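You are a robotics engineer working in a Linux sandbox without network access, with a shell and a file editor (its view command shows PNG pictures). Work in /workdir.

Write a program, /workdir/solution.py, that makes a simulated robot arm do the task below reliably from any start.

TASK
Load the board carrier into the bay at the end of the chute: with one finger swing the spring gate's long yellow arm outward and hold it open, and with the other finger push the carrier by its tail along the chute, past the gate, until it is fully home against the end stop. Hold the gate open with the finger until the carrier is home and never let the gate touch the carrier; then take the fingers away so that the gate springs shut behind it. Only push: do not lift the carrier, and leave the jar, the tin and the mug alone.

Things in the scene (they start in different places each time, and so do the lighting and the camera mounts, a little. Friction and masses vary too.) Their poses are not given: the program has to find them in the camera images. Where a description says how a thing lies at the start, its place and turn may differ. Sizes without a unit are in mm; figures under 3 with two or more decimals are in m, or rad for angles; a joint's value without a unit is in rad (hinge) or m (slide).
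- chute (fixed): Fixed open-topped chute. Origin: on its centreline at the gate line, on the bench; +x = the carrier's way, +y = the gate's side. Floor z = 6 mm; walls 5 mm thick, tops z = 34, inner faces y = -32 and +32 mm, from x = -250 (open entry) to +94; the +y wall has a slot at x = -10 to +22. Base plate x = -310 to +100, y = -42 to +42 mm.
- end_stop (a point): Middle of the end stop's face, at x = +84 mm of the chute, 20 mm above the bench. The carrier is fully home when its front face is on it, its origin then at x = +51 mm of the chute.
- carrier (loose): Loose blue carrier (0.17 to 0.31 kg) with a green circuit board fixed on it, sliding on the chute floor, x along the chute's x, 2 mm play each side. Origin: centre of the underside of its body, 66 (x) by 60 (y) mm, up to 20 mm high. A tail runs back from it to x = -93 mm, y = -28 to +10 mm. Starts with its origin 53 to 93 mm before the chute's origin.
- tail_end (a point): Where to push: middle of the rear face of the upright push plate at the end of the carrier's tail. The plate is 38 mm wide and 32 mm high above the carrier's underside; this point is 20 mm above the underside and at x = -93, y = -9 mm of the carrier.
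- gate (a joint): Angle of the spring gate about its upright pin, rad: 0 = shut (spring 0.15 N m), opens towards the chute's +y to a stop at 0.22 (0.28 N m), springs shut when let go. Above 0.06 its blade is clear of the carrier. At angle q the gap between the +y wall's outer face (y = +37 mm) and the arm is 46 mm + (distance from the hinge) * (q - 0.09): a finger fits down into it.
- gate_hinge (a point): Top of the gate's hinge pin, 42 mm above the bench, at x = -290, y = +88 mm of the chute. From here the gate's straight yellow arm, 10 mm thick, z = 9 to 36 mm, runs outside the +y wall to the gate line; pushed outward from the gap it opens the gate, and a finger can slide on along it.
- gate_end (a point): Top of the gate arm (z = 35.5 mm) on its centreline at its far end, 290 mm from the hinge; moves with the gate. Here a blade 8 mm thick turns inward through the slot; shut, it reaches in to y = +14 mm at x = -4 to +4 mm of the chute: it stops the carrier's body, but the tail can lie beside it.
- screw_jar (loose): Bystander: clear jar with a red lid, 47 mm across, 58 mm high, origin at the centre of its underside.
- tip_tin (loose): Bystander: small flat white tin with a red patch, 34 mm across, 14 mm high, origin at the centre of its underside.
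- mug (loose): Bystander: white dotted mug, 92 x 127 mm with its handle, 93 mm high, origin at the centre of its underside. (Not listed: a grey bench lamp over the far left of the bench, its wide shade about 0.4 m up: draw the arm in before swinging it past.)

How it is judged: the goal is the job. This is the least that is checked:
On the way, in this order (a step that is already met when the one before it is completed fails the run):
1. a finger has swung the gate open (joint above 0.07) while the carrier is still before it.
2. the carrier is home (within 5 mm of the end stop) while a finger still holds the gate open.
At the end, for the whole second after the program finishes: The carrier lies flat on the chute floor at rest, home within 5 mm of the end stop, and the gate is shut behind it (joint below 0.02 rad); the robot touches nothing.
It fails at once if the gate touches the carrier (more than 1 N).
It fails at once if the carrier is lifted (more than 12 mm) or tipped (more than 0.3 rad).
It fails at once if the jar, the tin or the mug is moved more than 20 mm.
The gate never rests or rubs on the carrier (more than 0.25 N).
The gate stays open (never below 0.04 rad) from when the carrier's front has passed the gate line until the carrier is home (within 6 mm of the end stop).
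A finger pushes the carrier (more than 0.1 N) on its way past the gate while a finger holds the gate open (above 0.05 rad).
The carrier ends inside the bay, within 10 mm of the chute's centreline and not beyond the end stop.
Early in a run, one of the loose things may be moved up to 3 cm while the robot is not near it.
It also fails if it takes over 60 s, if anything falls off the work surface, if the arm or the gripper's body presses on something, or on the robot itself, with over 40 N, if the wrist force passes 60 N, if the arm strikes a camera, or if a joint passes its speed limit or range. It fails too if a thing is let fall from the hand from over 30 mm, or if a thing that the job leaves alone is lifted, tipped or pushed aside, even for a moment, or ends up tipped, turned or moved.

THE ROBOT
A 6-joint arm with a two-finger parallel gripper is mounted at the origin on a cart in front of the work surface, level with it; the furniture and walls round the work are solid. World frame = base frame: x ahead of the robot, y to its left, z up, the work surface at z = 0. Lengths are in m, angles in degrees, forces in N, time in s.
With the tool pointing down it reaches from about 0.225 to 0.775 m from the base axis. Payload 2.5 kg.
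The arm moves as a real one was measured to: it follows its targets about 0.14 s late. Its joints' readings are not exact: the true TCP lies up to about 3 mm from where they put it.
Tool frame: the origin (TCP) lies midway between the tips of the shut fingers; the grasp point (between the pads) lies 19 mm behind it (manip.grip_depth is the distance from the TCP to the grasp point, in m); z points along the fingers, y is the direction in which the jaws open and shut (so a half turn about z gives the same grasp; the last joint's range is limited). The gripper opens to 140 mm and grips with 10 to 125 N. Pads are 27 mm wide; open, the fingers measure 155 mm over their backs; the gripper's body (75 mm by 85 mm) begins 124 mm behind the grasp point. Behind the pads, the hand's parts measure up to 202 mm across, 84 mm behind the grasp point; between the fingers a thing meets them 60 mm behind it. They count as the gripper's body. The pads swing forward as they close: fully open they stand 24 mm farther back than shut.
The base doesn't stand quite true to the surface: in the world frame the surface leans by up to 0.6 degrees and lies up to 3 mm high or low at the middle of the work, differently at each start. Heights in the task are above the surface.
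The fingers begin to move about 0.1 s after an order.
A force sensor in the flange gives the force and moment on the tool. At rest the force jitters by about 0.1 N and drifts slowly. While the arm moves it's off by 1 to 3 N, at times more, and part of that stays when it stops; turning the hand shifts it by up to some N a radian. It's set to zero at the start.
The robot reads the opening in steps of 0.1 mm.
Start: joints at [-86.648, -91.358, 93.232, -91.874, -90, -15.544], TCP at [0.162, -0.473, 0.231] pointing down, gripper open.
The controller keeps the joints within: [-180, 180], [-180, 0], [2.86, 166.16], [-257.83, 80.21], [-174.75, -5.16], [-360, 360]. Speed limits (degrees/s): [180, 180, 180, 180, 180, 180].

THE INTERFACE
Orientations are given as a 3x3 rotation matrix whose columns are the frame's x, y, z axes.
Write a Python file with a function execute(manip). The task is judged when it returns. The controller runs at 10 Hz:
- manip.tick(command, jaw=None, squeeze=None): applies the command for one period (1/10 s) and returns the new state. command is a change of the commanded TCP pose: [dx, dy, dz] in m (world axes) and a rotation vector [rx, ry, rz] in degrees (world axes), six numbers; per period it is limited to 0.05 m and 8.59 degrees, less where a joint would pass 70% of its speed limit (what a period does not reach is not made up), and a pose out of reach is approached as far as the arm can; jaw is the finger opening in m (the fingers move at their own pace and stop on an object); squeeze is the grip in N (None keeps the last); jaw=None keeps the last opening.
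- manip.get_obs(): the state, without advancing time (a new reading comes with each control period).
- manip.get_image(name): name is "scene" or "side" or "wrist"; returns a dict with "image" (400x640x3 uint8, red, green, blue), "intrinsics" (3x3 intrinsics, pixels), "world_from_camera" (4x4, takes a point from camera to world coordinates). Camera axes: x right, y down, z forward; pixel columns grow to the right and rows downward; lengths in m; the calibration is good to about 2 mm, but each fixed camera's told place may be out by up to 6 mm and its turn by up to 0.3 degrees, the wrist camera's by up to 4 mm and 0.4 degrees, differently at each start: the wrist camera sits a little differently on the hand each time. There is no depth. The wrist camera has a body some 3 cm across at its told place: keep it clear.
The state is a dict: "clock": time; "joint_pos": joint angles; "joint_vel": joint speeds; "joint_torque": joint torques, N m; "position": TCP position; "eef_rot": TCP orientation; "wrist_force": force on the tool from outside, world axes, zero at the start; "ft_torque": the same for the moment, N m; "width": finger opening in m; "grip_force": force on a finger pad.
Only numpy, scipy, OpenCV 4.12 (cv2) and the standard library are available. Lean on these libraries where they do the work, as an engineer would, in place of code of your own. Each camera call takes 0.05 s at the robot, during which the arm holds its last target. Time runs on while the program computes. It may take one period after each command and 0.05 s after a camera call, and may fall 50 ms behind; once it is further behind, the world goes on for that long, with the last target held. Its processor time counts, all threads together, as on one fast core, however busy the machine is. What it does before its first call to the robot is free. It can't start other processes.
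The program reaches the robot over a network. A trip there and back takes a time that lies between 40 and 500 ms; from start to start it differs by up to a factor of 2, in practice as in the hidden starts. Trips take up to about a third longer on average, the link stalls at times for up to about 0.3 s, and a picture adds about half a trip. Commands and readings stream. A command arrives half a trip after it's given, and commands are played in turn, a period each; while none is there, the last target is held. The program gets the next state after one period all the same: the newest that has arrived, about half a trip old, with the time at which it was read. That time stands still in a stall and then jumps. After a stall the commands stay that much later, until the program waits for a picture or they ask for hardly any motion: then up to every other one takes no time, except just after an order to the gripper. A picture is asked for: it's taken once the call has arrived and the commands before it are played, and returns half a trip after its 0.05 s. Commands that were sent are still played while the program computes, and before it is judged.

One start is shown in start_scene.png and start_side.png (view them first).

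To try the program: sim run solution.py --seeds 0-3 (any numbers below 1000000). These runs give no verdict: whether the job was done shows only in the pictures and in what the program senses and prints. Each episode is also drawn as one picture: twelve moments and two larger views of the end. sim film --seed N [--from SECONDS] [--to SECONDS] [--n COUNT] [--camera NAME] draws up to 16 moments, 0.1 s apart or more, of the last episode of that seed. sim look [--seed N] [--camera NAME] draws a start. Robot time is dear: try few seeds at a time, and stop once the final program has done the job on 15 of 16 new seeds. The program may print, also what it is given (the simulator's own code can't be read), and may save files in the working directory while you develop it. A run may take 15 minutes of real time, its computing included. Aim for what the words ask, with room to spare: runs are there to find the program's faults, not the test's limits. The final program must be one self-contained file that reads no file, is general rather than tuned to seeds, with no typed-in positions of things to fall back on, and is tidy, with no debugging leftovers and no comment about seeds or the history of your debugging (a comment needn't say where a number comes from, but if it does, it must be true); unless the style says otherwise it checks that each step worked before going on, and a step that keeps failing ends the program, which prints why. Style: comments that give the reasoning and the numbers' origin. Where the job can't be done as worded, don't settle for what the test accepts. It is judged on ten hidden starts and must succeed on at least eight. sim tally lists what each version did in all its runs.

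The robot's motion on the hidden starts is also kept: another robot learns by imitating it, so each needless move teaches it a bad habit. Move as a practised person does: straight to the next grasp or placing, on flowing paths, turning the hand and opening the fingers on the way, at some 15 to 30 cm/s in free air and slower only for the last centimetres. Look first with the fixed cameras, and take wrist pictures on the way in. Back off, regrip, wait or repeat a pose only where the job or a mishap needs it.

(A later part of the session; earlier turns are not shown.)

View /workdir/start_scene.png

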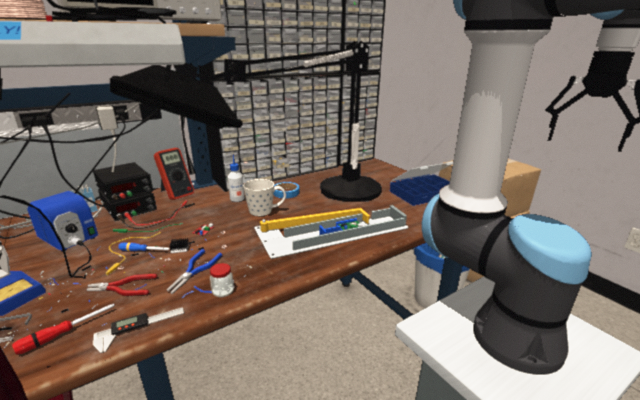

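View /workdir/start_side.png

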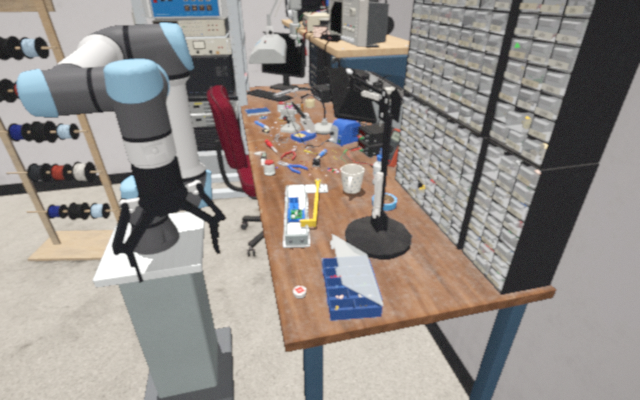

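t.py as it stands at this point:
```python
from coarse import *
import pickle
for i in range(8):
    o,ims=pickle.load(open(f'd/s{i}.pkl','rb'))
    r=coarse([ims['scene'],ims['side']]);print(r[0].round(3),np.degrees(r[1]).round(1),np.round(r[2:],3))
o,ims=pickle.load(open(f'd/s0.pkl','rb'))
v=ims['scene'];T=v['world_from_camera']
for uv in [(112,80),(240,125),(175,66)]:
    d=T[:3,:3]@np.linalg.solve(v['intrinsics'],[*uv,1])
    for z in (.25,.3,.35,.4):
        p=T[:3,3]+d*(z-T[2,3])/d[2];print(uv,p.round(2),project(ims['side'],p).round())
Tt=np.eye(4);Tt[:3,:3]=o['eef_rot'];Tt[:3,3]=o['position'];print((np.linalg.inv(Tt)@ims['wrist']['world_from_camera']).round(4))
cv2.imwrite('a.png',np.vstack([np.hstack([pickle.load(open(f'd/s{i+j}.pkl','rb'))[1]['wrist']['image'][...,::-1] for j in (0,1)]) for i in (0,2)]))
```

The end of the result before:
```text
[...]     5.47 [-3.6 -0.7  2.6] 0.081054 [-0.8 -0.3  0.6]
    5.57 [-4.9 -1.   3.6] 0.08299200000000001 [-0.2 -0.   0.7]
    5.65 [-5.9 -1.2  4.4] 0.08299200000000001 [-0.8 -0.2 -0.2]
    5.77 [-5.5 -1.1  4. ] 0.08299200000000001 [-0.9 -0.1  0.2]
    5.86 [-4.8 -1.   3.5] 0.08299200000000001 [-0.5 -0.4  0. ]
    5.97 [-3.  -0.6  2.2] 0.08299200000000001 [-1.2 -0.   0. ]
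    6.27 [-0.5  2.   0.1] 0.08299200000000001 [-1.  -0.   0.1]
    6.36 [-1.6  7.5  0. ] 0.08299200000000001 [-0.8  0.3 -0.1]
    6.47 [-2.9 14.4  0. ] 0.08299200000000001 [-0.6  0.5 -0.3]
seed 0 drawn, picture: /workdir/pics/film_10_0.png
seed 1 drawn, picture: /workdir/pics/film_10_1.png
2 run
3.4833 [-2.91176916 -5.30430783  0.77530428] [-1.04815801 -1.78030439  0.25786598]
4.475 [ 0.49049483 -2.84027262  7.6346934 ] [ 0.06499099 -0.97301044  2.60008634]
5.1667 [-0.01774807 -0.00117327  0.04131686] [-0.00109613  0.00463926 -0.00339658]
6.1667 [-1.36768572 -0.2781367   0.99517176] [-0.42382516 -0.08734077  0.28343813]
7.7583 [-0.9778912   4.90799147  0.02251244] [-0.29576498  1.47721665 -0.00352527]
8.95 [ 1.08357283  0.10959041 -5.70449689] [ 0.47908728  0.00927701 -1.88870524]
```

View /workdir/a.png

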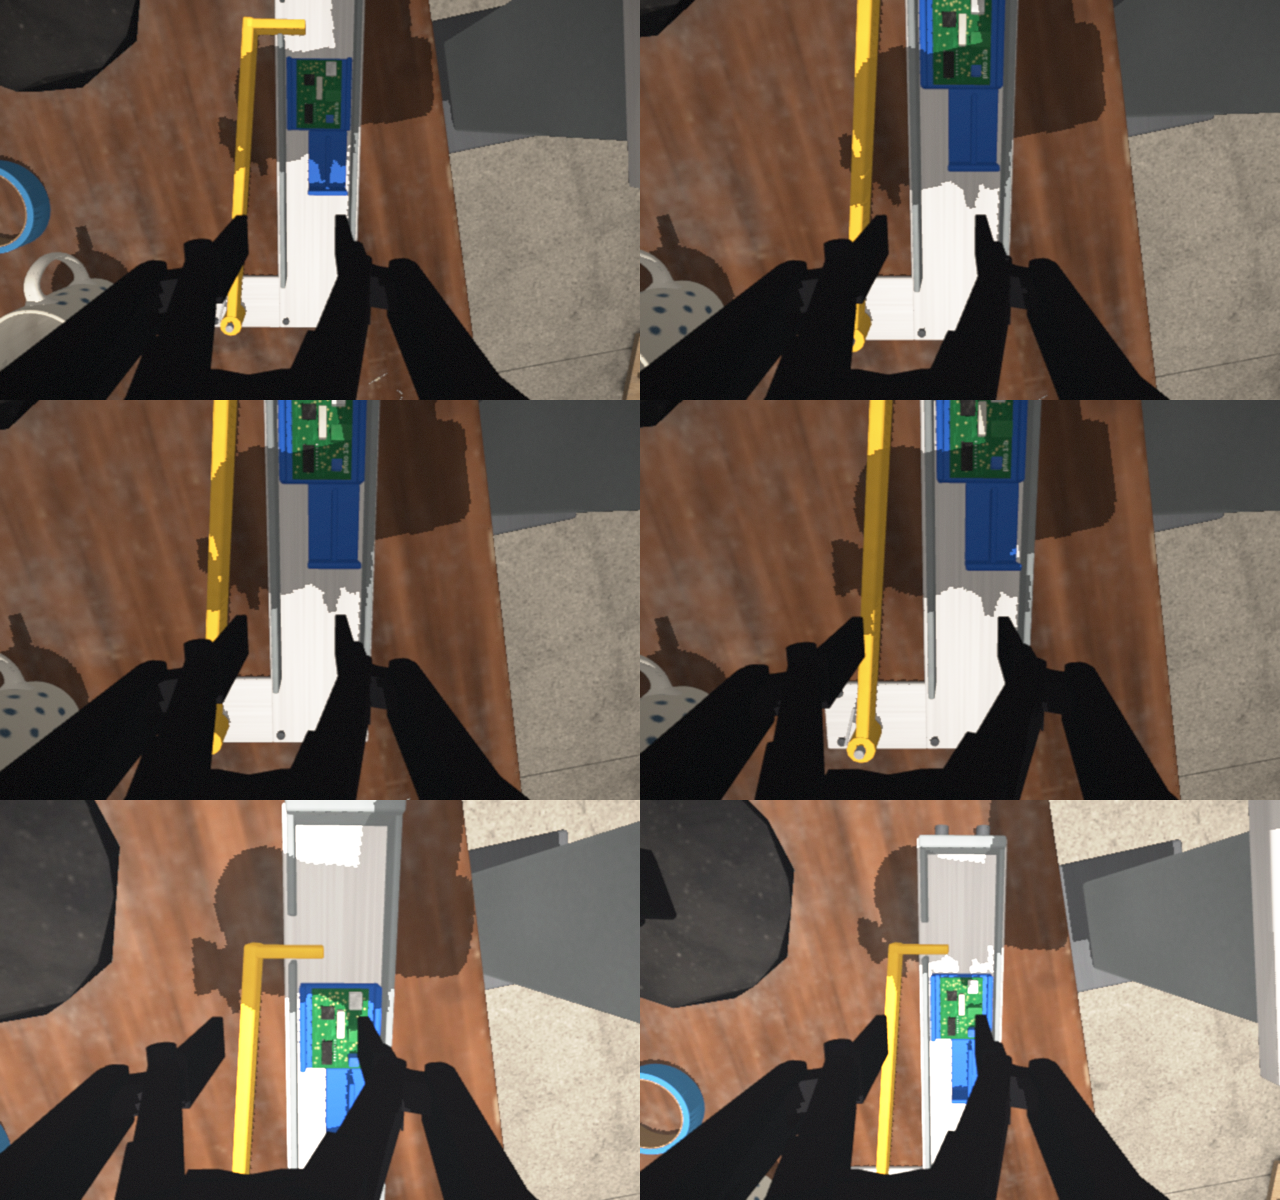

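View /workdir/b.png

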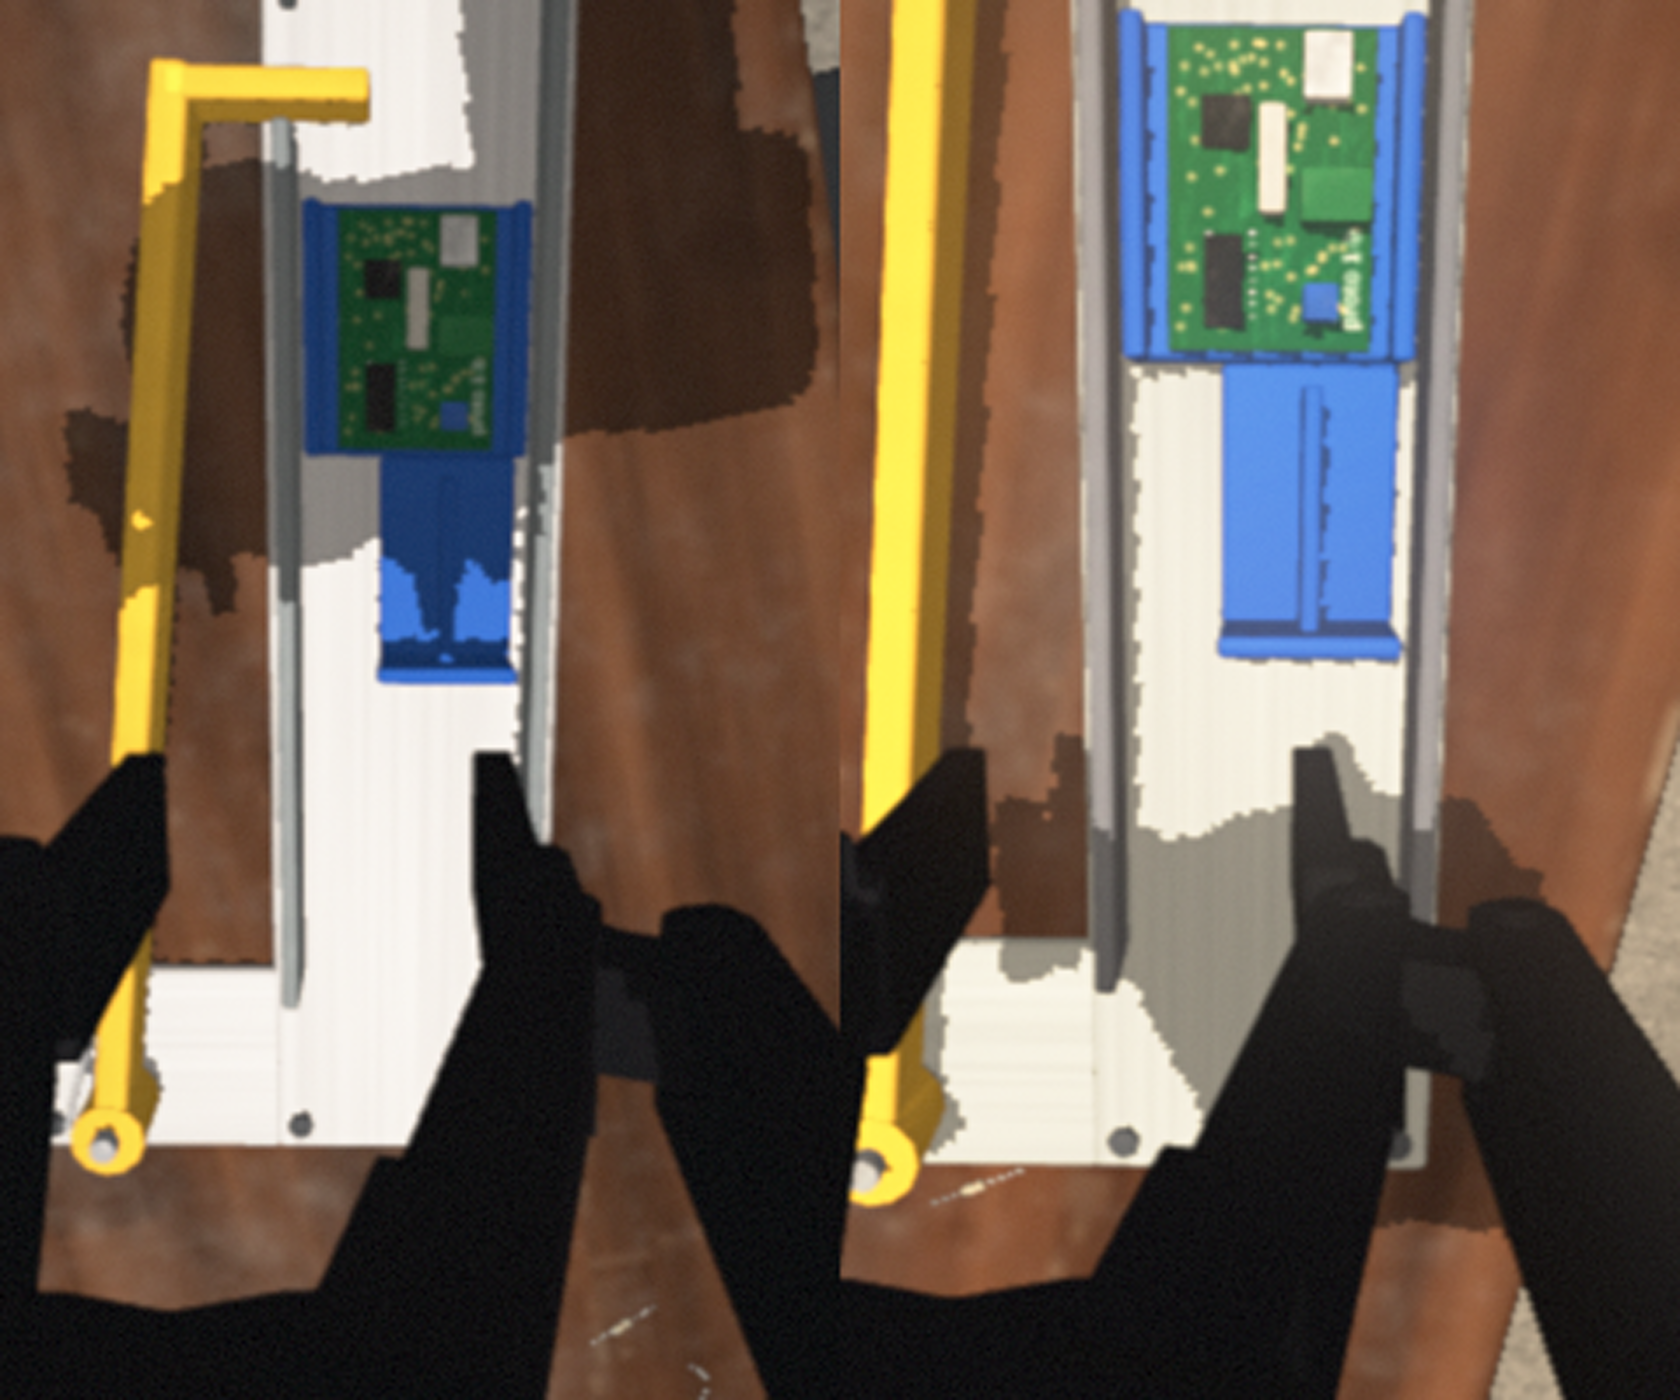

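```bash
cd /workdir; cat > solution.py <<'E'
"""Load the board carrier past the spring gate.

The hand points down with its jaws across the chute and straddles the +y wall: one
finger in the gap beside the gate's arm, the other behind the carrier's tail. Spreading
the fingers opens the gate. One straight stroke along the chute then pushes the carrier
home while the gate finger slides along the arm and so keeps it open.

Things are found by fitting a model made of boxes to colour outlines in the pictures:
roughly with the fixed cameras, then finely with the wrist camera on the way in.

Lengths are in mm and angles in rad, except at the robot's interface.
"""
from collections import namedtuple

import cv2
import numpy as np
from scipy import ndimage
from scipy.interpolate import BPoly
from scipy.optimize import least_squares
from scipy.spatial.transform import Rotation

# ---- Sizes from the task description (chute frame unless noted) ----
HINGE = np.array([-290.0, 88.0, 0.0])
ARM_LENGTH = 290.0
WALL_OUTSIDE = 37.0
PARALLEL_ANGLE = 0.09                  # gate angle at which the arm runs along the wall
ARM_INSIDE = WALL_OUTSIDE + 46.0       # y of the arm's inner face at that angle
CARRIER_START = -73.0                  # middle of the carrier's range of starts
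CARRIER_HOME = 51.0
TAIL_X, TAIL_Y = -93.0, -9.0           # the place to push, in the carrier's frame
PAD_HALF_WIDTH = 27.0 / 2
PAD_THICKNESS = (155.0 - 140.0) / 2    # width over the fingers' backs less the opening
GATE_SHUT = 0.02

# ---- Choices ----
# The tips stay 11 mm off the floor, and overlap the arm and the push plate by about 20 mm.
TIP_HEIGHT = 17.0
# From this TCP place the wrist camera sees the gate from hinge to blade, and the carrier.
LOOKOUT = np.array([-160.0, 24.0, 135.0])
ENTRY_CLEARANCE = 8.0                  # finger to push plate, on the way down
# About midway between "open" (0.07) and the stop (0.22). As the finger slides away from
# the hinge the angle only tends towards PARALLEL_ANGLE, so the blade stays clear.
HOLD_ANGLE = 0.14
HOLD_RANGE = (0.10, 0.19)
HOME_TOLERANCE = 3.0                   # the task allows 5 mm
FREE_SPEED, NEAR_SPEED, PUSH_SPEED, SPREAD_SPEED = 300.0, 170.0, 100.0, 70.0  # mm/s
RAMP_TIME = 0.5                        # s to speed up or slow down
PERIOD = 0.1
CREEP_DISTANCE, CREEP_STEP = 2.0, 0.5  # feel for the end stop this far either side of it
# Force rises in N. A blocked move must stand out from the sensor's error in motion (3 N)
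# plus friction; while creeping both are steady, so a smaller rise marks the end stop.
BLOCKED_FORCE, STOP_FORCE = 15.0, 3.0
TRIES = 3


class StepFailed(Exception):
    """A step did not work; the message says why."""


def frame(origin=(0, 0, 0), rotvec=(0, 0, 0)):
    pose = np.eye(4)
    pose[:3, :3] = cv2.Rodrigues(np.array(rotvec, float))[0]
    pose[:3, 3] = origin
    return pose


def apply(pose, points):
    return points @ pose[:3, :3].T + pose[:3, 3]


# ------------------------------------ The model ------------------------------------

# A box in the frame of `part`. Its edges along the `axes` are looked for as borders of
# `colour`; a box without axes only hides other things.
Box = namedtuple("Box", "part colour low high axes")

GATE_BOXES = [
    Box("arm", "yellow", (-10, -5, 9), (294, 5, 35.5), "x"),
    Box("blade", "yellow", (-4, 14, 9), (4, 57, 35.5), "xyz"),
]
# The push plate's thickness and the outlines of the tail and the hinge's foot are
# estimates from pictures; the other sizes are the task's.
ALL_BOXES = GATE_BOXES + [
    Box("chute", "grey", (-310, -42, 0), (100, 42, 6), "xy"),       # base plate
    Box("chute", "grey", (-310, 40, 0), (-262, 125, 7), ""),        # hinge's foot
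    Box("chute", "grey", (-250, -37, 6), (94, -32, 34), "x"),       # walls
    Box("chute", "grey", (-250, 32, 6), (-10, 37, 34), "x"),
    Box("chute", "grey", (22, 32, 6), (94, 37, 34), "x"),
    Box("chute", "grey", (84, -37, 6), (94, 37, 40), ""),           # end stop
    Box("carrier", "blue", (-33, -30, 0), (33, 30, 20), "x"),       # body
    Box("carrier", "blue", (-90, -29, -1), (-32, 11, 6), ""),       # tail
    Box("carrier", "blue", (-93, -28, 0), (-88, 10, 32), "xy"),     # push plate
]

# HSV ranges. Hue and saturation change little in the hard shadows the arm casts.
COLOURS = {
    "yellow": ((18, 110, 60), (36, 255, 255)),
    "blue": ((98, 110, 30), (125, 255, 255)),
    "grey": ((0, 0, 35), (180, 65, 255)),
    "black": ((0, 0, 0), (180, 255, 70)),
}

# The scene's state vector: the chute's origin, yaw and lean in the world, the gate's
# angle, and the carrier's place and yaw in the chute.
X, Y, Z, YAW, LEAN_X, LEAN_Y, GATE, CARRIER_X, CARRIER_Y, CARRIER_YAW = range(10)


def scene_frames(state):
    """World pose of each part of the model."""
    chute = (frame(state[:3], (state[LEAN_X], state[LEAN_Y], 0))
             @ frame(rotvec=(0, 0, state[YAW])))
    gate = chute @ frame(HINGE, (0, 0, state[GATE]))
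    carrier = frame((state[CARRIER_X], state[CARRIER_Y], 6), (0, 0, state[CARRIER_YAW]))
    return {"chute": chute, "carrier": chute @ carrier, "blade": gate @ frame(-HINGE),
            "arm": gate @ frame(rotvec=(0, 0, -PARALLEL_ANGLE))}


def tip_setback(opening):
    """How far the tips stand behind the TCP: an arc of 100 mm radius, placed so that it
    gives the task's 0 when shut and 24 mm when fully open."""
    return np.sqrt(100 ** 2 - 5 ** 2) - np.sqrt(100 ** 2 - (opening / 2 - 5) ** 2)


def both_fingers(colour, half_width, y_range, z_range, axes):
    """A box on the tool's +y side and its mirror image."""
    (y0, y1), (z0, z1) = y_range, z_range
    return [Box("hand", colour, (-half_width, a, z0), (half_width, b, z1), axes)
            for a, b in ((y0, y1), (-y1, -y0))]


def hand_cover(opening):
    """Generous boxes round pads, links and body: what the wrist camera cannot see past."""
    inner, tip = opening / 2 - 4, 3 - tip_setback(opening)
    return (both_fingers("black", 17, (inner, inner + 16), (-100, tip), "")
            + both_fingers("black", 23, (inner, 105), (-150, tip - 45), "")
            + [Box("hand", "black", (-40, -70, -200), (40, 70, -125), "")])


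# ------------------------------------- Vision -------------------------------------

class View:
    """One picture with its camera's calibration."""

    def __init__(self, shot):
        self.image = shot["image"]
        self.intrinsics = np.asarray(shot["intrinsics"])
        self.pose = np.array(shot["world_from_camera"], float)
        self.pose[:3, 3] *= 1000
        hsv = cv2.cvtColor(self.image, cv2.COLOR_RGB2HSV)
        self.masks = {name: cv2.inRange(hsv, *limits) for name, limits in COLOURS.items()}
        self.covers = []               # (box, pose) of the robot's parts in the way

    def project(self, points):
        rays = (points - self.pose[:3, 3]) @ self.pose[:3, :3] @ self.intrinsics.T
        return rays[..., :2] / rays[..., 2:]


def sample(image, pixels):
    return cv2.remap(image, pixels.astype(np.float32), None, cv2.INTER_LINEAR)


def outline(box, eye):
    """Points about 4 mm apart on the box's outline as seen from `eye`, and for each the
    direction of its edge and a direction out of the box. All in the box's frame."""
    bounds = np.array([box.low, box.high], float)
    facing = np.array([eye < bounds[0], eye > bounds[1]])
    rows = [np.empty((0, 3, 3))]
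    for axis in map("xyz".index, box.axes):
        a, b = (axis + 1) % 3, (axis + 2) % 3
        for i, j in np.ndindex(2, 2):
            if facing[i, a] != facing[j, b]:   # between a seen face and an unseen one
                steps = np.arange(bounds[0, axis] + 2.5, bounds[1, axis] - 2, 4.0)
                row = np.zeros((len(steps), 3, 3))
                row[:, 0, axis], row[:, 0, a], row[:, 0, b] = steps, bounds[i, a], bounds[j, b]
                row[:, 1, axis] = 1
                row[:, 2, a], row[:, 2, b] = 2 * i - 1, 2 * j - 1
                rows.append(row)
    return np.concatenate(rows).transpose(1, 0, 2)


def ray_entry(box, pose, eye, points):
    """Where the rays from `eye` (0) through `points` (1) enter the box; inf if they miss."""
    inverse = np.linalg.inv(pose)
    start = apply(inverse, eye)
    rays = apply(inverse, points) - start + 1e-9
    crossings = (np.array([box.low, box.high]) - start)[:, None] / rays
    near, far = crossings.min(0).max(1), crossings.max(0).min(1)
    return np.where(near < far, near, np.inf)


def find_borders(view, colour, pixels, normals, reach):
    """Search `reach` px either way along each outward normal for the nearest place where
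    the colour ends. Returns those places, and whether there was one."""
    steps = np.arange(-reach - 2, reach + 3)
    inside = sample(view.masks[colour], pixels[:, None] + steps[:, None] * normals[:, None]) > 127
    ends = inside[:, :-3] & inside[:, 1:-2] & ~inside[:, 2:-1] & ~inside[:, 3:]
    offsets = steps[1:-2] + 0.5
    nearest = offsets[np.where(ends, abs(offsets), np.inf).argmin(1)]
    borders = pixels + nearest[:, None] * normals
    # A threshold shifts a blurred border. Summing the inner colour's share of the pixels
    # across the border places it without that bias.
    across = borders[:, None] + np.arange(-2, 3)[:, None] * normals[:, None]
    rgb = sample(view.image, across).astype(float)
    rgb = rgb - rgb[:, -1:]
    share = (rgb * rgb[:, :1]).sum(2) / ((rgb[:, :1] ** 2).sum(2) + 1)
    borders += (share.clip(0, 1).sum(1) - 2.5)[:, None] * normals
    size = np.array(view.image.shape[1::-1])
    return borders, ends.any(1) & ((borders > 4) & (borders < size - 5)).all(1)


Match = namedtuple("Match", "view box points borders normals expected")


def match_outlines(view, boxes, frames, reach):
    """Pair the visible outline points of each box with colour borders in the picture."""
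    eye = view.pose[:3, 3]
    solids = [(box, frames[box.part]) for box in boxes] + view.covers
    for box in boxes:
        if not box.axes:
            continue
        pose = frames[box.part]
        points, along, outward = outline(box, apply(np.linalg.inv(pose), eye))
        pixels = view.project(apply(pose, points))
        seen = ((pixels > 0) & (pixels < view.image.shape[1::-1])).all(1)
        beside = apply(pose, points + 0.5 * outward)
        for other, other_pose in solids:
            if other is not box:
                # There is no border behind another box, nor in front of the same colour.
                entry = ray_entry(other, other_pose, eye, beside)
                seen &= np.isinf(entry) if other.colour == box.colour else entry > 1
        if not seen.any():
            continue
        points, along, outward, pixels = points[seen], along[seen], outward[seen], pixels[seen]
        normals = (view.project(apply(pose, points + along)) - pixels)[:, ::-1] * (1, -1)
        away = view.project(apply(pose, points + outward)) - pixels
        normals *= (np.sign((normals * away).sum(1)) / np.linalg.norm(normals, axis=1))[:, None]
        borders, found = find_borders(view, box.colour, pixels, normals, reach)
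        yield Match(view, box, points[found], borders[found], normals[found], len(points))


def misfit(match, frames):
    """Distances in px from the model's outline to the borders paired with it."""
    pixels = match.view.project(apply(frames[match.box.part], match.points))
    return ((pixels - match.borders) * match.normals).sum(1)


def fit(views, boxes, frames_of, guess, doubt, reaches):
    """Adjust a state until the boxes' outlines lie on the borders in the views.

    `doubt` maps each entry that may change to how far off its guess may be; `reaches`
    are the search distances in px of the successive rounds. Returns the state and, per
    colour, the share of the visible outline that agrees with the pictures.
    """
    free, scale = list(doubt), np.array(list(doubt.values()))

    def state_of(change):
        state = np.array(guess, float)
        state[free] += change * scale
        return state

    def residuals(change, matches):
        frames = frames_of(state_of(change))
        return np.concatenate([change] + [misfit(match, frames) for match in matches])

    change = np.zeros(len(free))
    frames = frames_of(state_of(change))
    for reach in reaches:
        matches = [m for view in views for m in match_outlines(view, boxes, frames, reach)]
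        change = least_squares(residuals, change, args=(matches,), loss="soft_l1",
                               f_scale=reach / 6, ftol=1e-3, max_nfev=10).x
        frames = frames_of(state_of(change))
    support = {}
    for colour in {box.colour for box in boxes}:
        own = [m for m in matches if m.box.colour == colour]
        agreeing = sum((abs(misfit(m, frames)) < reaches[-1] / 2).sum() for m in own)
        support[colour] = agreeing / max(sum(m.expected for m in own), 1)
    return state_of(change), support


def locate_roughly(views):
    """The chute's pose from the yellow gate in the fixed cameras, or None."""
    # Of the points within the arm's reach at the gate's height, those yellow in both
    # views. The masks are widened by 2 px since the cameras disagree by several mm.
    grid = np.mgrid[150:850:4, -700:700:4, 25:26].T[0].astype(float)
    yellow = np.all([sample(cv2.dilate(view.masks["yellow"], np.ones((5, 5), np.uint8)),
                            view.project(grid)) > 127 for view in views], axis=0)
    if not yellow.any():
        return None
    labels, _ = ndimage.label(ndimage.binary_dilation(yellow, iterations=2))
    points = grid[yellow & (labels == np.bincount(labels[yellow]).argmax())]
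    centre = points.mean(0)
    axis = np.linalg.svd(points - centre, full_matrices=False)[2][0]
    along = (points - centre) @ axis
    centre += axis * (along.min() + along.max()) / 2
    # The blade may be at either end: fit both and keep the one the pictures bear out.
    fits = []
    for direction in (axis, -axis):
        guess = np.zeros(10)
        guess[YAW] = np.arctan2(direction[1], direction[0]) + PARALLEL_ANGLE
        hinge = centre - direction * ARM_LENGTH / 2
        guess[:2] = apply(frame(hinge, (0, 0, guess[YAW])), -HINGE)[:2]
        guess[CARRIER_X] = CARRIER_START
        state, support = fit(views, GATE_BOXES, scene_frames, guess,
                             {X: 30, Y: 30, Z: 3, YAW: 0.15}, (12, 6))
        fits.append((support["yellow"], state))
    support, state = max(fits, key=lambda result: result[0])
    return state if support > 0.6 else None


def calibrate_wrist(view, tool, opening):
    """The wrist camera's told and true poses on the hand.

    Its told place is up to 4 mm out. The fingertips are in the picture and their place
    on the hand is known, so their apparent shift is that error with the sign reversed.
    """
    tip = -tip_setback(opening)
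    pads = both_fingers("black", PAD_HALF_WIDTH, (opening / 2, opening / 2 + PAD_THICKNESS),
                        (tip - 25, tip), "xyz")
    stems = both_fingers("black", PAD_HALF_WIDTH + 2, (opening / 2 - 2, opening / 2 + 12),
                         (tip - 60, tip - 23), "")
    shift, support = fit([view], pads + stems, lambda s: {"hand": tool @ frame(s)},
                         np.zeros(3), {X: 4, Y: 4, Z: 4}, (12, 5, 3))
    if support["black"] < 0.5:
        return None
    told = np.linalg.inv(tool) @ view.pose
    return told, frame(-shift) @ told


def locate_finely(view, guess):
    """The chute's and the carrier's poses from a wrist view with the gate shut, or None."""
    state, _ = fit([view], GATE_BOXES, scene_frames, guess, {X: 15, Y: 15, YAW: 0.05}, (30, 10))
    # The carrier may have been moved, so scan the tail's whole line, at the height of
    # the push plate's top (38 mm): the rearmost run of blue begins at that plate.
    line = np.array([[(x, TAIL_Y, 38.0) for x in range(-260, -60)]])
    pixels = view.project(apply(scene_frames(state)["chute"], line))
    blue = ndimage.binary_opening(sample(view.masks["blue"], pixels)[0] > 127, np.ones(8))
    if not blue.any():
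        return None
    state[CARRIER_X] = line[0, blue.argmax(), 0] - TAIL_X
    doubt = {X: 5, Y: 5, Z: 4, YAW: 0.02, LEAN_X: 0.005, LEAN_Y: 0.005,
             CARRIER_X: 5, CARRIER_Y: 2, CARRIER_YAW: 0.03}
    state, support = fit([view], ALL_BOXES, scene_frames, state, doubt, (8, 3))
    return state if min(support.values()) > 0.4 else None


def locate_moved(view, guess):
    """The gate's angle and the carrier's pose when the chute's is known, or None."""
    state, _ = fit([view], GATE_BOXES, scene_frames, guess, {GATE: 0.1}, (40,))
    doubt = {X: 0.5, Y: 0.5, Z: 0.5, YAW: 0.003, GATE: 0.02,
             CARRIER_X: 5, CARRIER_Y: 2, CARRIER_YAW: 0.03}
    state, support = fit([view], ALL_BOXES, scene_frames, state, doubt, (12, 3))
    return state if min(support["yellow"], support["blue"]) > 0.4 else None


def insist(attempt, complaint):
    """The first result of `attempt` that is not None."""
    for _ in range(TRIES):
        result = attempt()
        if result is not None:
            return result
    raise StepFailed(complaint)


# ------------------------------------- Motion -------------------------------------

def progress(length, speed):
    """Share of a path covered after each period: a cruise between two smooth ramps."""
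    cruise = np.ones(max(int(np.ceil(length / speed / PERIOD)), 1))
    steps = np.convolve(cruise, np.hanning(round(RAMP_TIME / PERIOD) + 2)[1:-1])
    return np.cumsum(steps) / steps.sum()


class Robot:
    """The arm, with a record of what was commanded: its commands are only changes, and
    its readings lag. A "stance" is the TCP's place in the world and the jaw opening."""

    def __init__(self, manip):
        self.manip = manip
        self.obs = manip.get_obs()
        self.stance = 1000 * np.r_[self.obs["position"], self.obs["width"]]
        self.rotation = Rotation.from_matrix(self.obs["eef_rot"])
        tool = frame(self.stance[:3], self.rotation.as_rotvec())
        self.told_mount, self.mount = insist(
            lambda: calibrate_wrist(self.look("wrist"), tool, self.stance[3]),
            "the fingertips were not found in the wrist picture")

    def look(self, camera):
        return View(self.manip.get_image(camera))

    def wrist_view(self):
        view = self.look("wrist")
        self.obs = self.manip.get_obs()
        tool = view.pose @ np.linalg.inv(self.told_mount)
        view.pose = tool @ self.mount
        view.covers = [(box, tool) for box in hand_cover(1000 * self.obs["width"])]
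        return view

    def resistance(self, direction):
        """Force against a motion in `direction`. It has an offset: use only its changes."""
        return -np.dot(self.obs["wrist_force"], direction)

    def step(self, stance, turn=(0, 0, 0)):
        command = np.r_[(stance - self.stance)[:3] / 1000, np.degrees(turn)]
        self.obs = self.manip.tick(command, jaw=stance[3] / 1000)
        self.stance = stance
        self.rotation = Rotation.from_rotvec(turn) * self.rotation

    def move(self, stances, speed, rotation=None, guard=None):
        """Follow the Bezier curve from here with `stances` as its control points, turning
        the hand to `rotation` on the way. Stops and returns False if something resists
        motion in the direction `guard`."""
        curve = BPoly(np.array([self.stance, *stances])[:, None], [0, 1])
        knots = np.linspace(0, 1, 100)
        # Measured along the path of the faster finger: each moves half the jaw's change.
        pieces = np.diff(curve(knots), axis=0)
        travel = np.r_[0, np.cumsum(np.linalg.norm(pieces[:, :3], axis=1) + abs(pieces[:, 3]) / 2)]
        turn = np.zeros(3) if rotation is None else (rotation * self.rotation.inv()).as_rotvec()
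        limit = None if guard is None else self.resistance(guard) + BLOCKED_FORCE
        shares = progress(travel[-1], speed)
        for share, gain in zip(shares, np.diff(shares, prepend=0)):
            self.step(curve(np.interp(share * travel[-1], travel, knots)), turn * gain)
            if guard is not None and self.resistance(guard) > limit:
                return False
        return True


# ------------------------------------- The job -------------------------------------

def arm_face(x, angle):
    """y of the gate arm's inner face at x (the task's formula for the gap)."""
    return ARM_INSIDE + (x - HINGE[0]) * (angle - PARALLEL_ANGLE)


def back_in_gap(x):
    """y of the back of a finger at x that stands midway between wall and shut arm."""
    return (WALL_OUTSIDE + arm_face(x + PAD_HALF_WIDTH, 0) + PAD_THICKNESS) / 2


def back_holding(x, angle):
    """y of the back of a finger at x that holds the gate at `angle` with one of its edges."""
    return min(arm_face(x - PAD_HALF_WIDTH, angle), arm_face(x + PAD_HALF_WIDTH, angle))


def behind_tail(carrier_x):
    """x of the fingers when one just touches the push plate."""
    return carrier_x + TAIL_X - PAD_HALF_WIDTH


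class Job:
    """The steps of the task. `x` is where the fingers stand along the chute and `back`
    is the y of the gate finger's back."""

    def __init__(self, manip):
        self.robot = Robot(manip)
        self.state = insist(
            lambda: locate_roughly([self.robot.look("scene"), self.robot.look("side")]),
            "the gate was not found by the fixed cameras")
        self.x = self.back = None

    @property
    def chute(self):
        return scene_frames(self.state)["chute"]

    @property
    def hand_rotation(self):
        """Fingers down, jaws across the chute, the wrist camera ahead over the carrier."""
        return Rotation.from_matrix(self.chute[:3, :3] * (1, -1, -1))

    def straddle(self, x, back, height=TIP_HEIGHT):
        """The stance with the tips at `height`, the gate finger's back at y = `back`, and
        the pushing finger on the tail's line, where it thus stays as the jaws move."""
        other_back = TAIL_Y - PAD_THICKNESS / 2
        opening = back - other_back - 2 * PAD_THICKNESS
        tcp = np.array([x, (back + other_back) / 2, height - tip_setback(opening)])
        return np.r_[apply(self.chute, tcp), opening]

    def inspect(self, gate, carrier_x):
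        """Measure the gate's angle and the carrier's x, starting from what they should be."""
        guess = self.state.copy()
        guess[[GATE, CARRIER_X]] = gate, carrier_x
        seen = insist(lambda: locate_moved(self.robot.wrist_view(), guess),
                      "the wrist camera does not see gate and carrier where they should be")
        return seen[GATE], seen[CARRIER_X]

    def enter(self):
        """Fly to the chute, take a close look, and lower a finger either side of the wall."""
        robot, way_up = self.robot, []
        for _ in range(TRIES):
            lookout = self.straddle(LOOKOUT[0], back_in_gap(LOOKOUT[0]), LOOKOUT[2])
            robot.move(way_up + [lookout], FREE_SPEED, self.hand_rotation)
            self.state = insist(lambda: locate_finely(robot.wrist_view(), self.state),
                                "chute and carrier were not found by the wrist camera")
            self.x = behind_tail(self.state[CARRIER_X]) - ENTRY_CLEARANCE
            self.back = back_in_gap(self.x)
            # Control points stacked over the goal make the curve upright well above the walls.
            way_down = [self.straddle(self.x, self.back, z) for z in (115, 80, 50, TIP_HEIGHT)]
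            if robot.move(way_down, NEAR_SPEED, self.hand_rotation, guard=-self.chute[:3, 2]):
                return
            robot.move([robot.stance + (0, 0, 60, 0)], NEAR_SPEED)
        raise StepFailed("the fingers keep meeting something on the way down")

    def open_gate(self):
        """Spread the fingers until the picture shows the gate well open."""
        self.back = back_holding(self.x, HOLD_ANGLE)
        for _ in range(TRIES):
            self.robot.move([self.straddle(self.x, self.back)], SPREAD_SPEED)
            angle, _ = self.inspect(HOLD_ANGLE, self.state[CARRIER_X])
            if HOLD_RANGE[0] < angle < HOLD_RANGE[1]:
                print(f"gate held open at {angle:.3f} rad")
                return
            self.back += np.clip(back_holding(self.x, HOLD_ANGLE) - back_holding(self.x, angle),
                                 -5, 5)
        self.leave()
        raise StepFailed(f"the gate stands at {angle:.3f} rad instead of {HOLD_ANGLE}")

    def feel_for_stop(self):
        """Creep on until the force rises; returns whether it did. The steps are small since
        the arm runs on for two or three of them before a contact shows in the readings."""
        robot, ahead = self.robot, self.chute[:3, 0]
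        sliding = robot.resistance(ahead)
        while self.x < behind_tail(CARRIER_HOME) + CREEP_DISTANCE:
            self.x += CREEP_STEP
            robot.step(self.straddle(self.x, self.back))
            if robot.resistance(ahead) > sliding + STOP_FORCE:
                return True
        return False

    def push_home(self):
        """One stroke along the chute, ending gently on the end stop."""
        self.x = behind_tail(CARRIER_HOME) - CREEP_DISTANCE
        if not self.robot.move([self.straddle(self.x, self.back)], PUSH_SPEED,
                               guard=self.chute[:3, 0]):
            raise StepFailed("the carrier is jammed")
        print(self.feel_for_stop(), self.x, self.inspect(0.1, CARRIER_HOME))

    def leave(self):
        """Come off the push plate, let the gate follow the finger shut so that it does not
        slam beside the tail, and rise."""
        x = self.x - 4
        free = back_in_gap(x)
        self.robot.move([self.straddle(x, self.back), self.straddle(x, free)], SPREAD_SPEED)
        self.robot.move([self.straddle(x, free, 90)], NEAR_SPEED)

    def confirm(self):
        angle, carrier_x = self.inspect(0, CARRIER_HOME)
        report = f"gate at {angle:.3f} rad, carrier {CARRIER_HOME - carrier_x:.1f} mm from the stop"
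        if angle > GATE_SHUT or abs(CARRIER_HOME - carrier_x) > HOME_TOLERANCE:
            raise StepFailed(report)
        print("done:", report)


def execute(manip):
    cv2.setNumThreads(1)               # the time of all threads counts
    try:
        job = Job(manip)
        job.enter()
        job.open_gate()
        job.push_home()
        job.leave()
        job.confirm()
    except StepFailed as reason:
        print("stopped:", reason)
E
cat > t.py <<'E'
import solution as S, pickle, time, numpy as np, cv2
from solution import *
np.set_printoptions(precision=3,suppress=True,linewidth=170)
f0=S.fit
def f(*a):
    t=time.process_time();r=f0(*a);print('     fit',{k:round(float(v),2) for k,v in r[1].items()},round(time.process_time()-t,3));return r
S.fit=f
def draw(v,st,boxes=ALL_BOXES,k=3):
    im=cv2.resize(v.image[...,::-1],None,fx=k,fy=k,interpolation=cv2.INTER_CUBIC);fr=scene_frames(st)
    for m in match_outlines(v,boxes,fr,4):
        e=misfit(m,fr)
        for p,b in zip(v.project(apply(fr[m.box.part],m.points)),m.borders):
            cv2.circle(im,tuple(((b+.5)*k).astype(int)),2,(0,255,0),-1);cv2.circle(im,tuple(((p+.5)*k).astype(int)),1,(0,0,255),-1)
    return im[:,190*k:420*k]
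def cal(o,ims):
    tool=frame(o['position']*1e3,Rotation.from_matrix(o['eef_rot']).as_rotvec())
    return calibrate_wrist(View(ims['wrist']),tool,o['width']*1e3)
if __name__=='__main__':
  for i in range(8):
    o,ims=pickle.load(open(f'd/s{i}.pkl','rb'))
    a,b=cal(o,ims);print(i,(b-a)[:3,3],locate_roughly([View(ims['scene']),View(ims['side'])])[:4])
  D=[]
  for k in (213716,193392):
    o,ims,rec,log=pickle.load(open(f'd/ex_{k}.pkl','rb'));a,b=cal(o,ims);g=locate_roughly([View(ims['scene']),View(ims['side'])])
    for j,(ob,im,p) in enumerate(rec):
        v=View(im);tool=v.pose@np.linalg.inv(a);c=calibrate_wrist(v,tool,ob['width']*1e3);print('cal',None if c is None else (c[1]-c[0])[:3,3])
        v.pose=tool@b;v.covers=[(x,tool) for x in hand_cover(ob['width']*1e3)]
        st=locate_finely(v,g) if j==0 else locate_moved(v,g);print(j,st)
        if j==0:g=st
        if j==0 or (j==5 and k==213716):D.append(draw(v,st))
  cv2.imwrite('a.png',np.hstack(D))
E
OMP_NUM_THREADS=1 python3 t.py
```

View /workdir/a.png

```text
     fit {'black': 0.71} 0.011
     fit {'yellow': 0.86} 0.013
     fit {'yellow': 0.97} 0.012
0 [ 2.67  -1.614  3.651] [457.093 -65.572   3.501  -1.781]
     fit {'black': 0.77} 0.008
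     fit {'yellow': 0.85} 0.012
     fit {'yellow': 0.98} 0.013
1 [2.092 2.061 2.879] [494.197 -77.385  -3.013  -1.367]
     fit {'black': 0.77} 0.008
     fit {'yellow': 0.82} 0.01
     fit {'yellow': 0.93} 0.013
2 [ 3.257 -1.545  1.669] [462.688 -23.322  -3.196  -1.743]
     fit {'black': 0.9} 0.009
     fit {'yellow': 0.85} 0.009
     fit {'yellow': 0.97} 0.011
3 [ 0.531 -0.639  4.155] [506.108 -10.329  -0.855  -1.518]
     fit {'black': 0.87} 0.007
     fit {'yellow': 0.77} 0.013
     fit {'yellow': 0.9} 0.012
4 [-0.198 -0.745 -0.669] [516.514 -48.355   6.038  -1.737]
     fit {'black': 0.84} 0.009
     fit {'yellow': 0.82} 0.014
     fit {'yellow': 0.89} 0.013
5 [-2.523 -1.782  1.03 ] [442.156 -42.722   5.88   -1.66 ]
     fit {'black': 0.74} 0.01
     fit {'yellow': 0.82} 0.015
     fit {'yellow': 0.96} 0.014
6 [ 0.867 -1.862  5.421] [ 461.309 -113.784    7.64    -1.617]
     fit {'black': 0.77} 0.008
     fit {'yellow': 0.77} 0.012
     fit {'yellow': 0.92} 0.011
7 [1.051 0.159 3.348] [495.311   8.704   2.468  -1.678]
     fit {'black': 0.71} 0.008
     fit {'yellow': 0.86} 0.013
     fit {'yellow': 0.97} 0.012
     fit {'black': 0.95} 0.012
cal [ 4.139 -1.235  1.714]
     fit {'yellow': 1.0} 0.01
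     fit {'yellow': 0.99, 'grey': 0.99, 'blue': 1.0} 0.027
0 [461.458 -62.635   2.35   -1.793  -0.003  -0.033   0.    -56.854   0.519  -0.002]
     fit {'black': 0.9} 0.011
cal [ 3.641 -1.148  1.88 ]
     fit {'yellow': 0.97} 0.003
     fit {'yellow': 0.97, 'grey': 0.98, 'blue': 0.97} 0.031
1 [460.575 -62.568   1.885  -1.792  -0.003  -0.033   0.001 -57.34    0.545  -0.002]
     fit {'black': 0.9} 0.011
cal [ 3.89  -1.192  1.677]
     fit {'yellow': 0.99} 0.003
     fit {'yellow': 0.99, 'grey': 0.99, 'blue': 0.95} 0.029
2 [460.615 -62.57    1.765  -1.792  -0.003  -0.033   0.001 -57.382   0.454  -0.003]
     fit {'black': 0.96} 0.008
cal [ 3.429 -1.632  4.39 ]
     fit {'yellow': 0.97} 0.003
     fit {'yellow': 0.97, 'grey': 0.97, 'blue': 1.0} 0.028
3 [460.74  -62.623  -0.516  -1.793  -0.003  -0.033   0.002 -57.683   0.076  -0.   ]
     fit {'black': 0.96} 0.007
cal [ 3.475 -1.624  3.854]
     fit {'yellow': 1.0} 0.003
     fit {'yellow': 0.9, 'grey': 0.96, 'blue': 1.0} 0.028
4 [461.642 -63.05   -0.245  -1.793  -0.003  -0.033   0.001 -56.798  -0.442   0.008]
     fit {'black': 0.76} 0.009
cal [ 3.395 -1.11   3.535]
     fit {'yellow': 0.97} 0.003
     fit {'yellow': 0.91, 'grey': 0.95, 'blue': 1.0} 0.026
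5 [461.834 -63.431   2.63   -1.793  -0.003  -0.033   0.001 -56.828   0.063   0.005]
     fit {'black': 0.77} 0.009
     fit {'yellow': 0.85} 0.012
     fit {'yellow': 0.98} 0.012
     fit {'black': 1.0} 0.009
cal [3.179 2.355 1.977]
     fit {'yellow': 1.0} 0.009
     fit {'yellow': 1.0, 'grey': 0.98, 'blue': 1.0} 0.031
0 [488.418 -76.826   1.099  -1.383   0.     -0.019   0.    -76.96    0.398   0.001]
     fit {'black': 1.0} 0.008
cal [2.997 2.343 1.625]
     fit {'yellow': 0.99} 0.003
     fit {'yellow': 0.99, 'grey': 0.99, 'blue': 1.0} 0.022
1 [487.858 -76.892   0.753  -1.382   0.     -0.019   0.001 -77.436   0.557  -0.001]
     fit {'black': 1.0} 0.008
cal [2.974 2.327 2.055]
     fit {'yellow': 0.99} 0.002
     fit {'yellow': 1.0, 'grey': 0.97, 'blue': 1.0} 0.024
2 [487.915 -76.907   0.435  -1.382   0.     -0.019   0.002 -77.6     0.531  -0.001]
     fit {'black': 1.0} 0.007
cal [3.093 2.009 2.429]
     fit {'yellow': 0.99} 0.002
     fit {'yellow': 0.97, 'grey': 1.0, 'blue': 0.98} 0.027
3 [487.973 -76.961  -2.287  -1.383   0.     -0.019   0.004 -78.225   0.137   0.001]
     fit {'black': 1.0} 0.008
cal [2.813 1.994 3.073]
     fit {'yellow': 1.0} 0.003
     fit {'yellow': 0.94, 'grey': 0.99, 'blue': 1.0} 0.028
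4 [488.924 -76.755  -3.457  -1.382   0.     -0.019   0.002 -76.969   0.079  -0.004]
     fit {'black': 1.0} 0.008
cal [2.983 1.896 1.856]
     fit {'yellow': 1.0} 0.003
     fit {'yellow': 0.99, 'grey': 1.0, 'blue': 1.0} 0.024
5 [488.98  -76.997   0.86   -1.382   0.     -0.019   0.001 -76.955   0.318   0.006]
```

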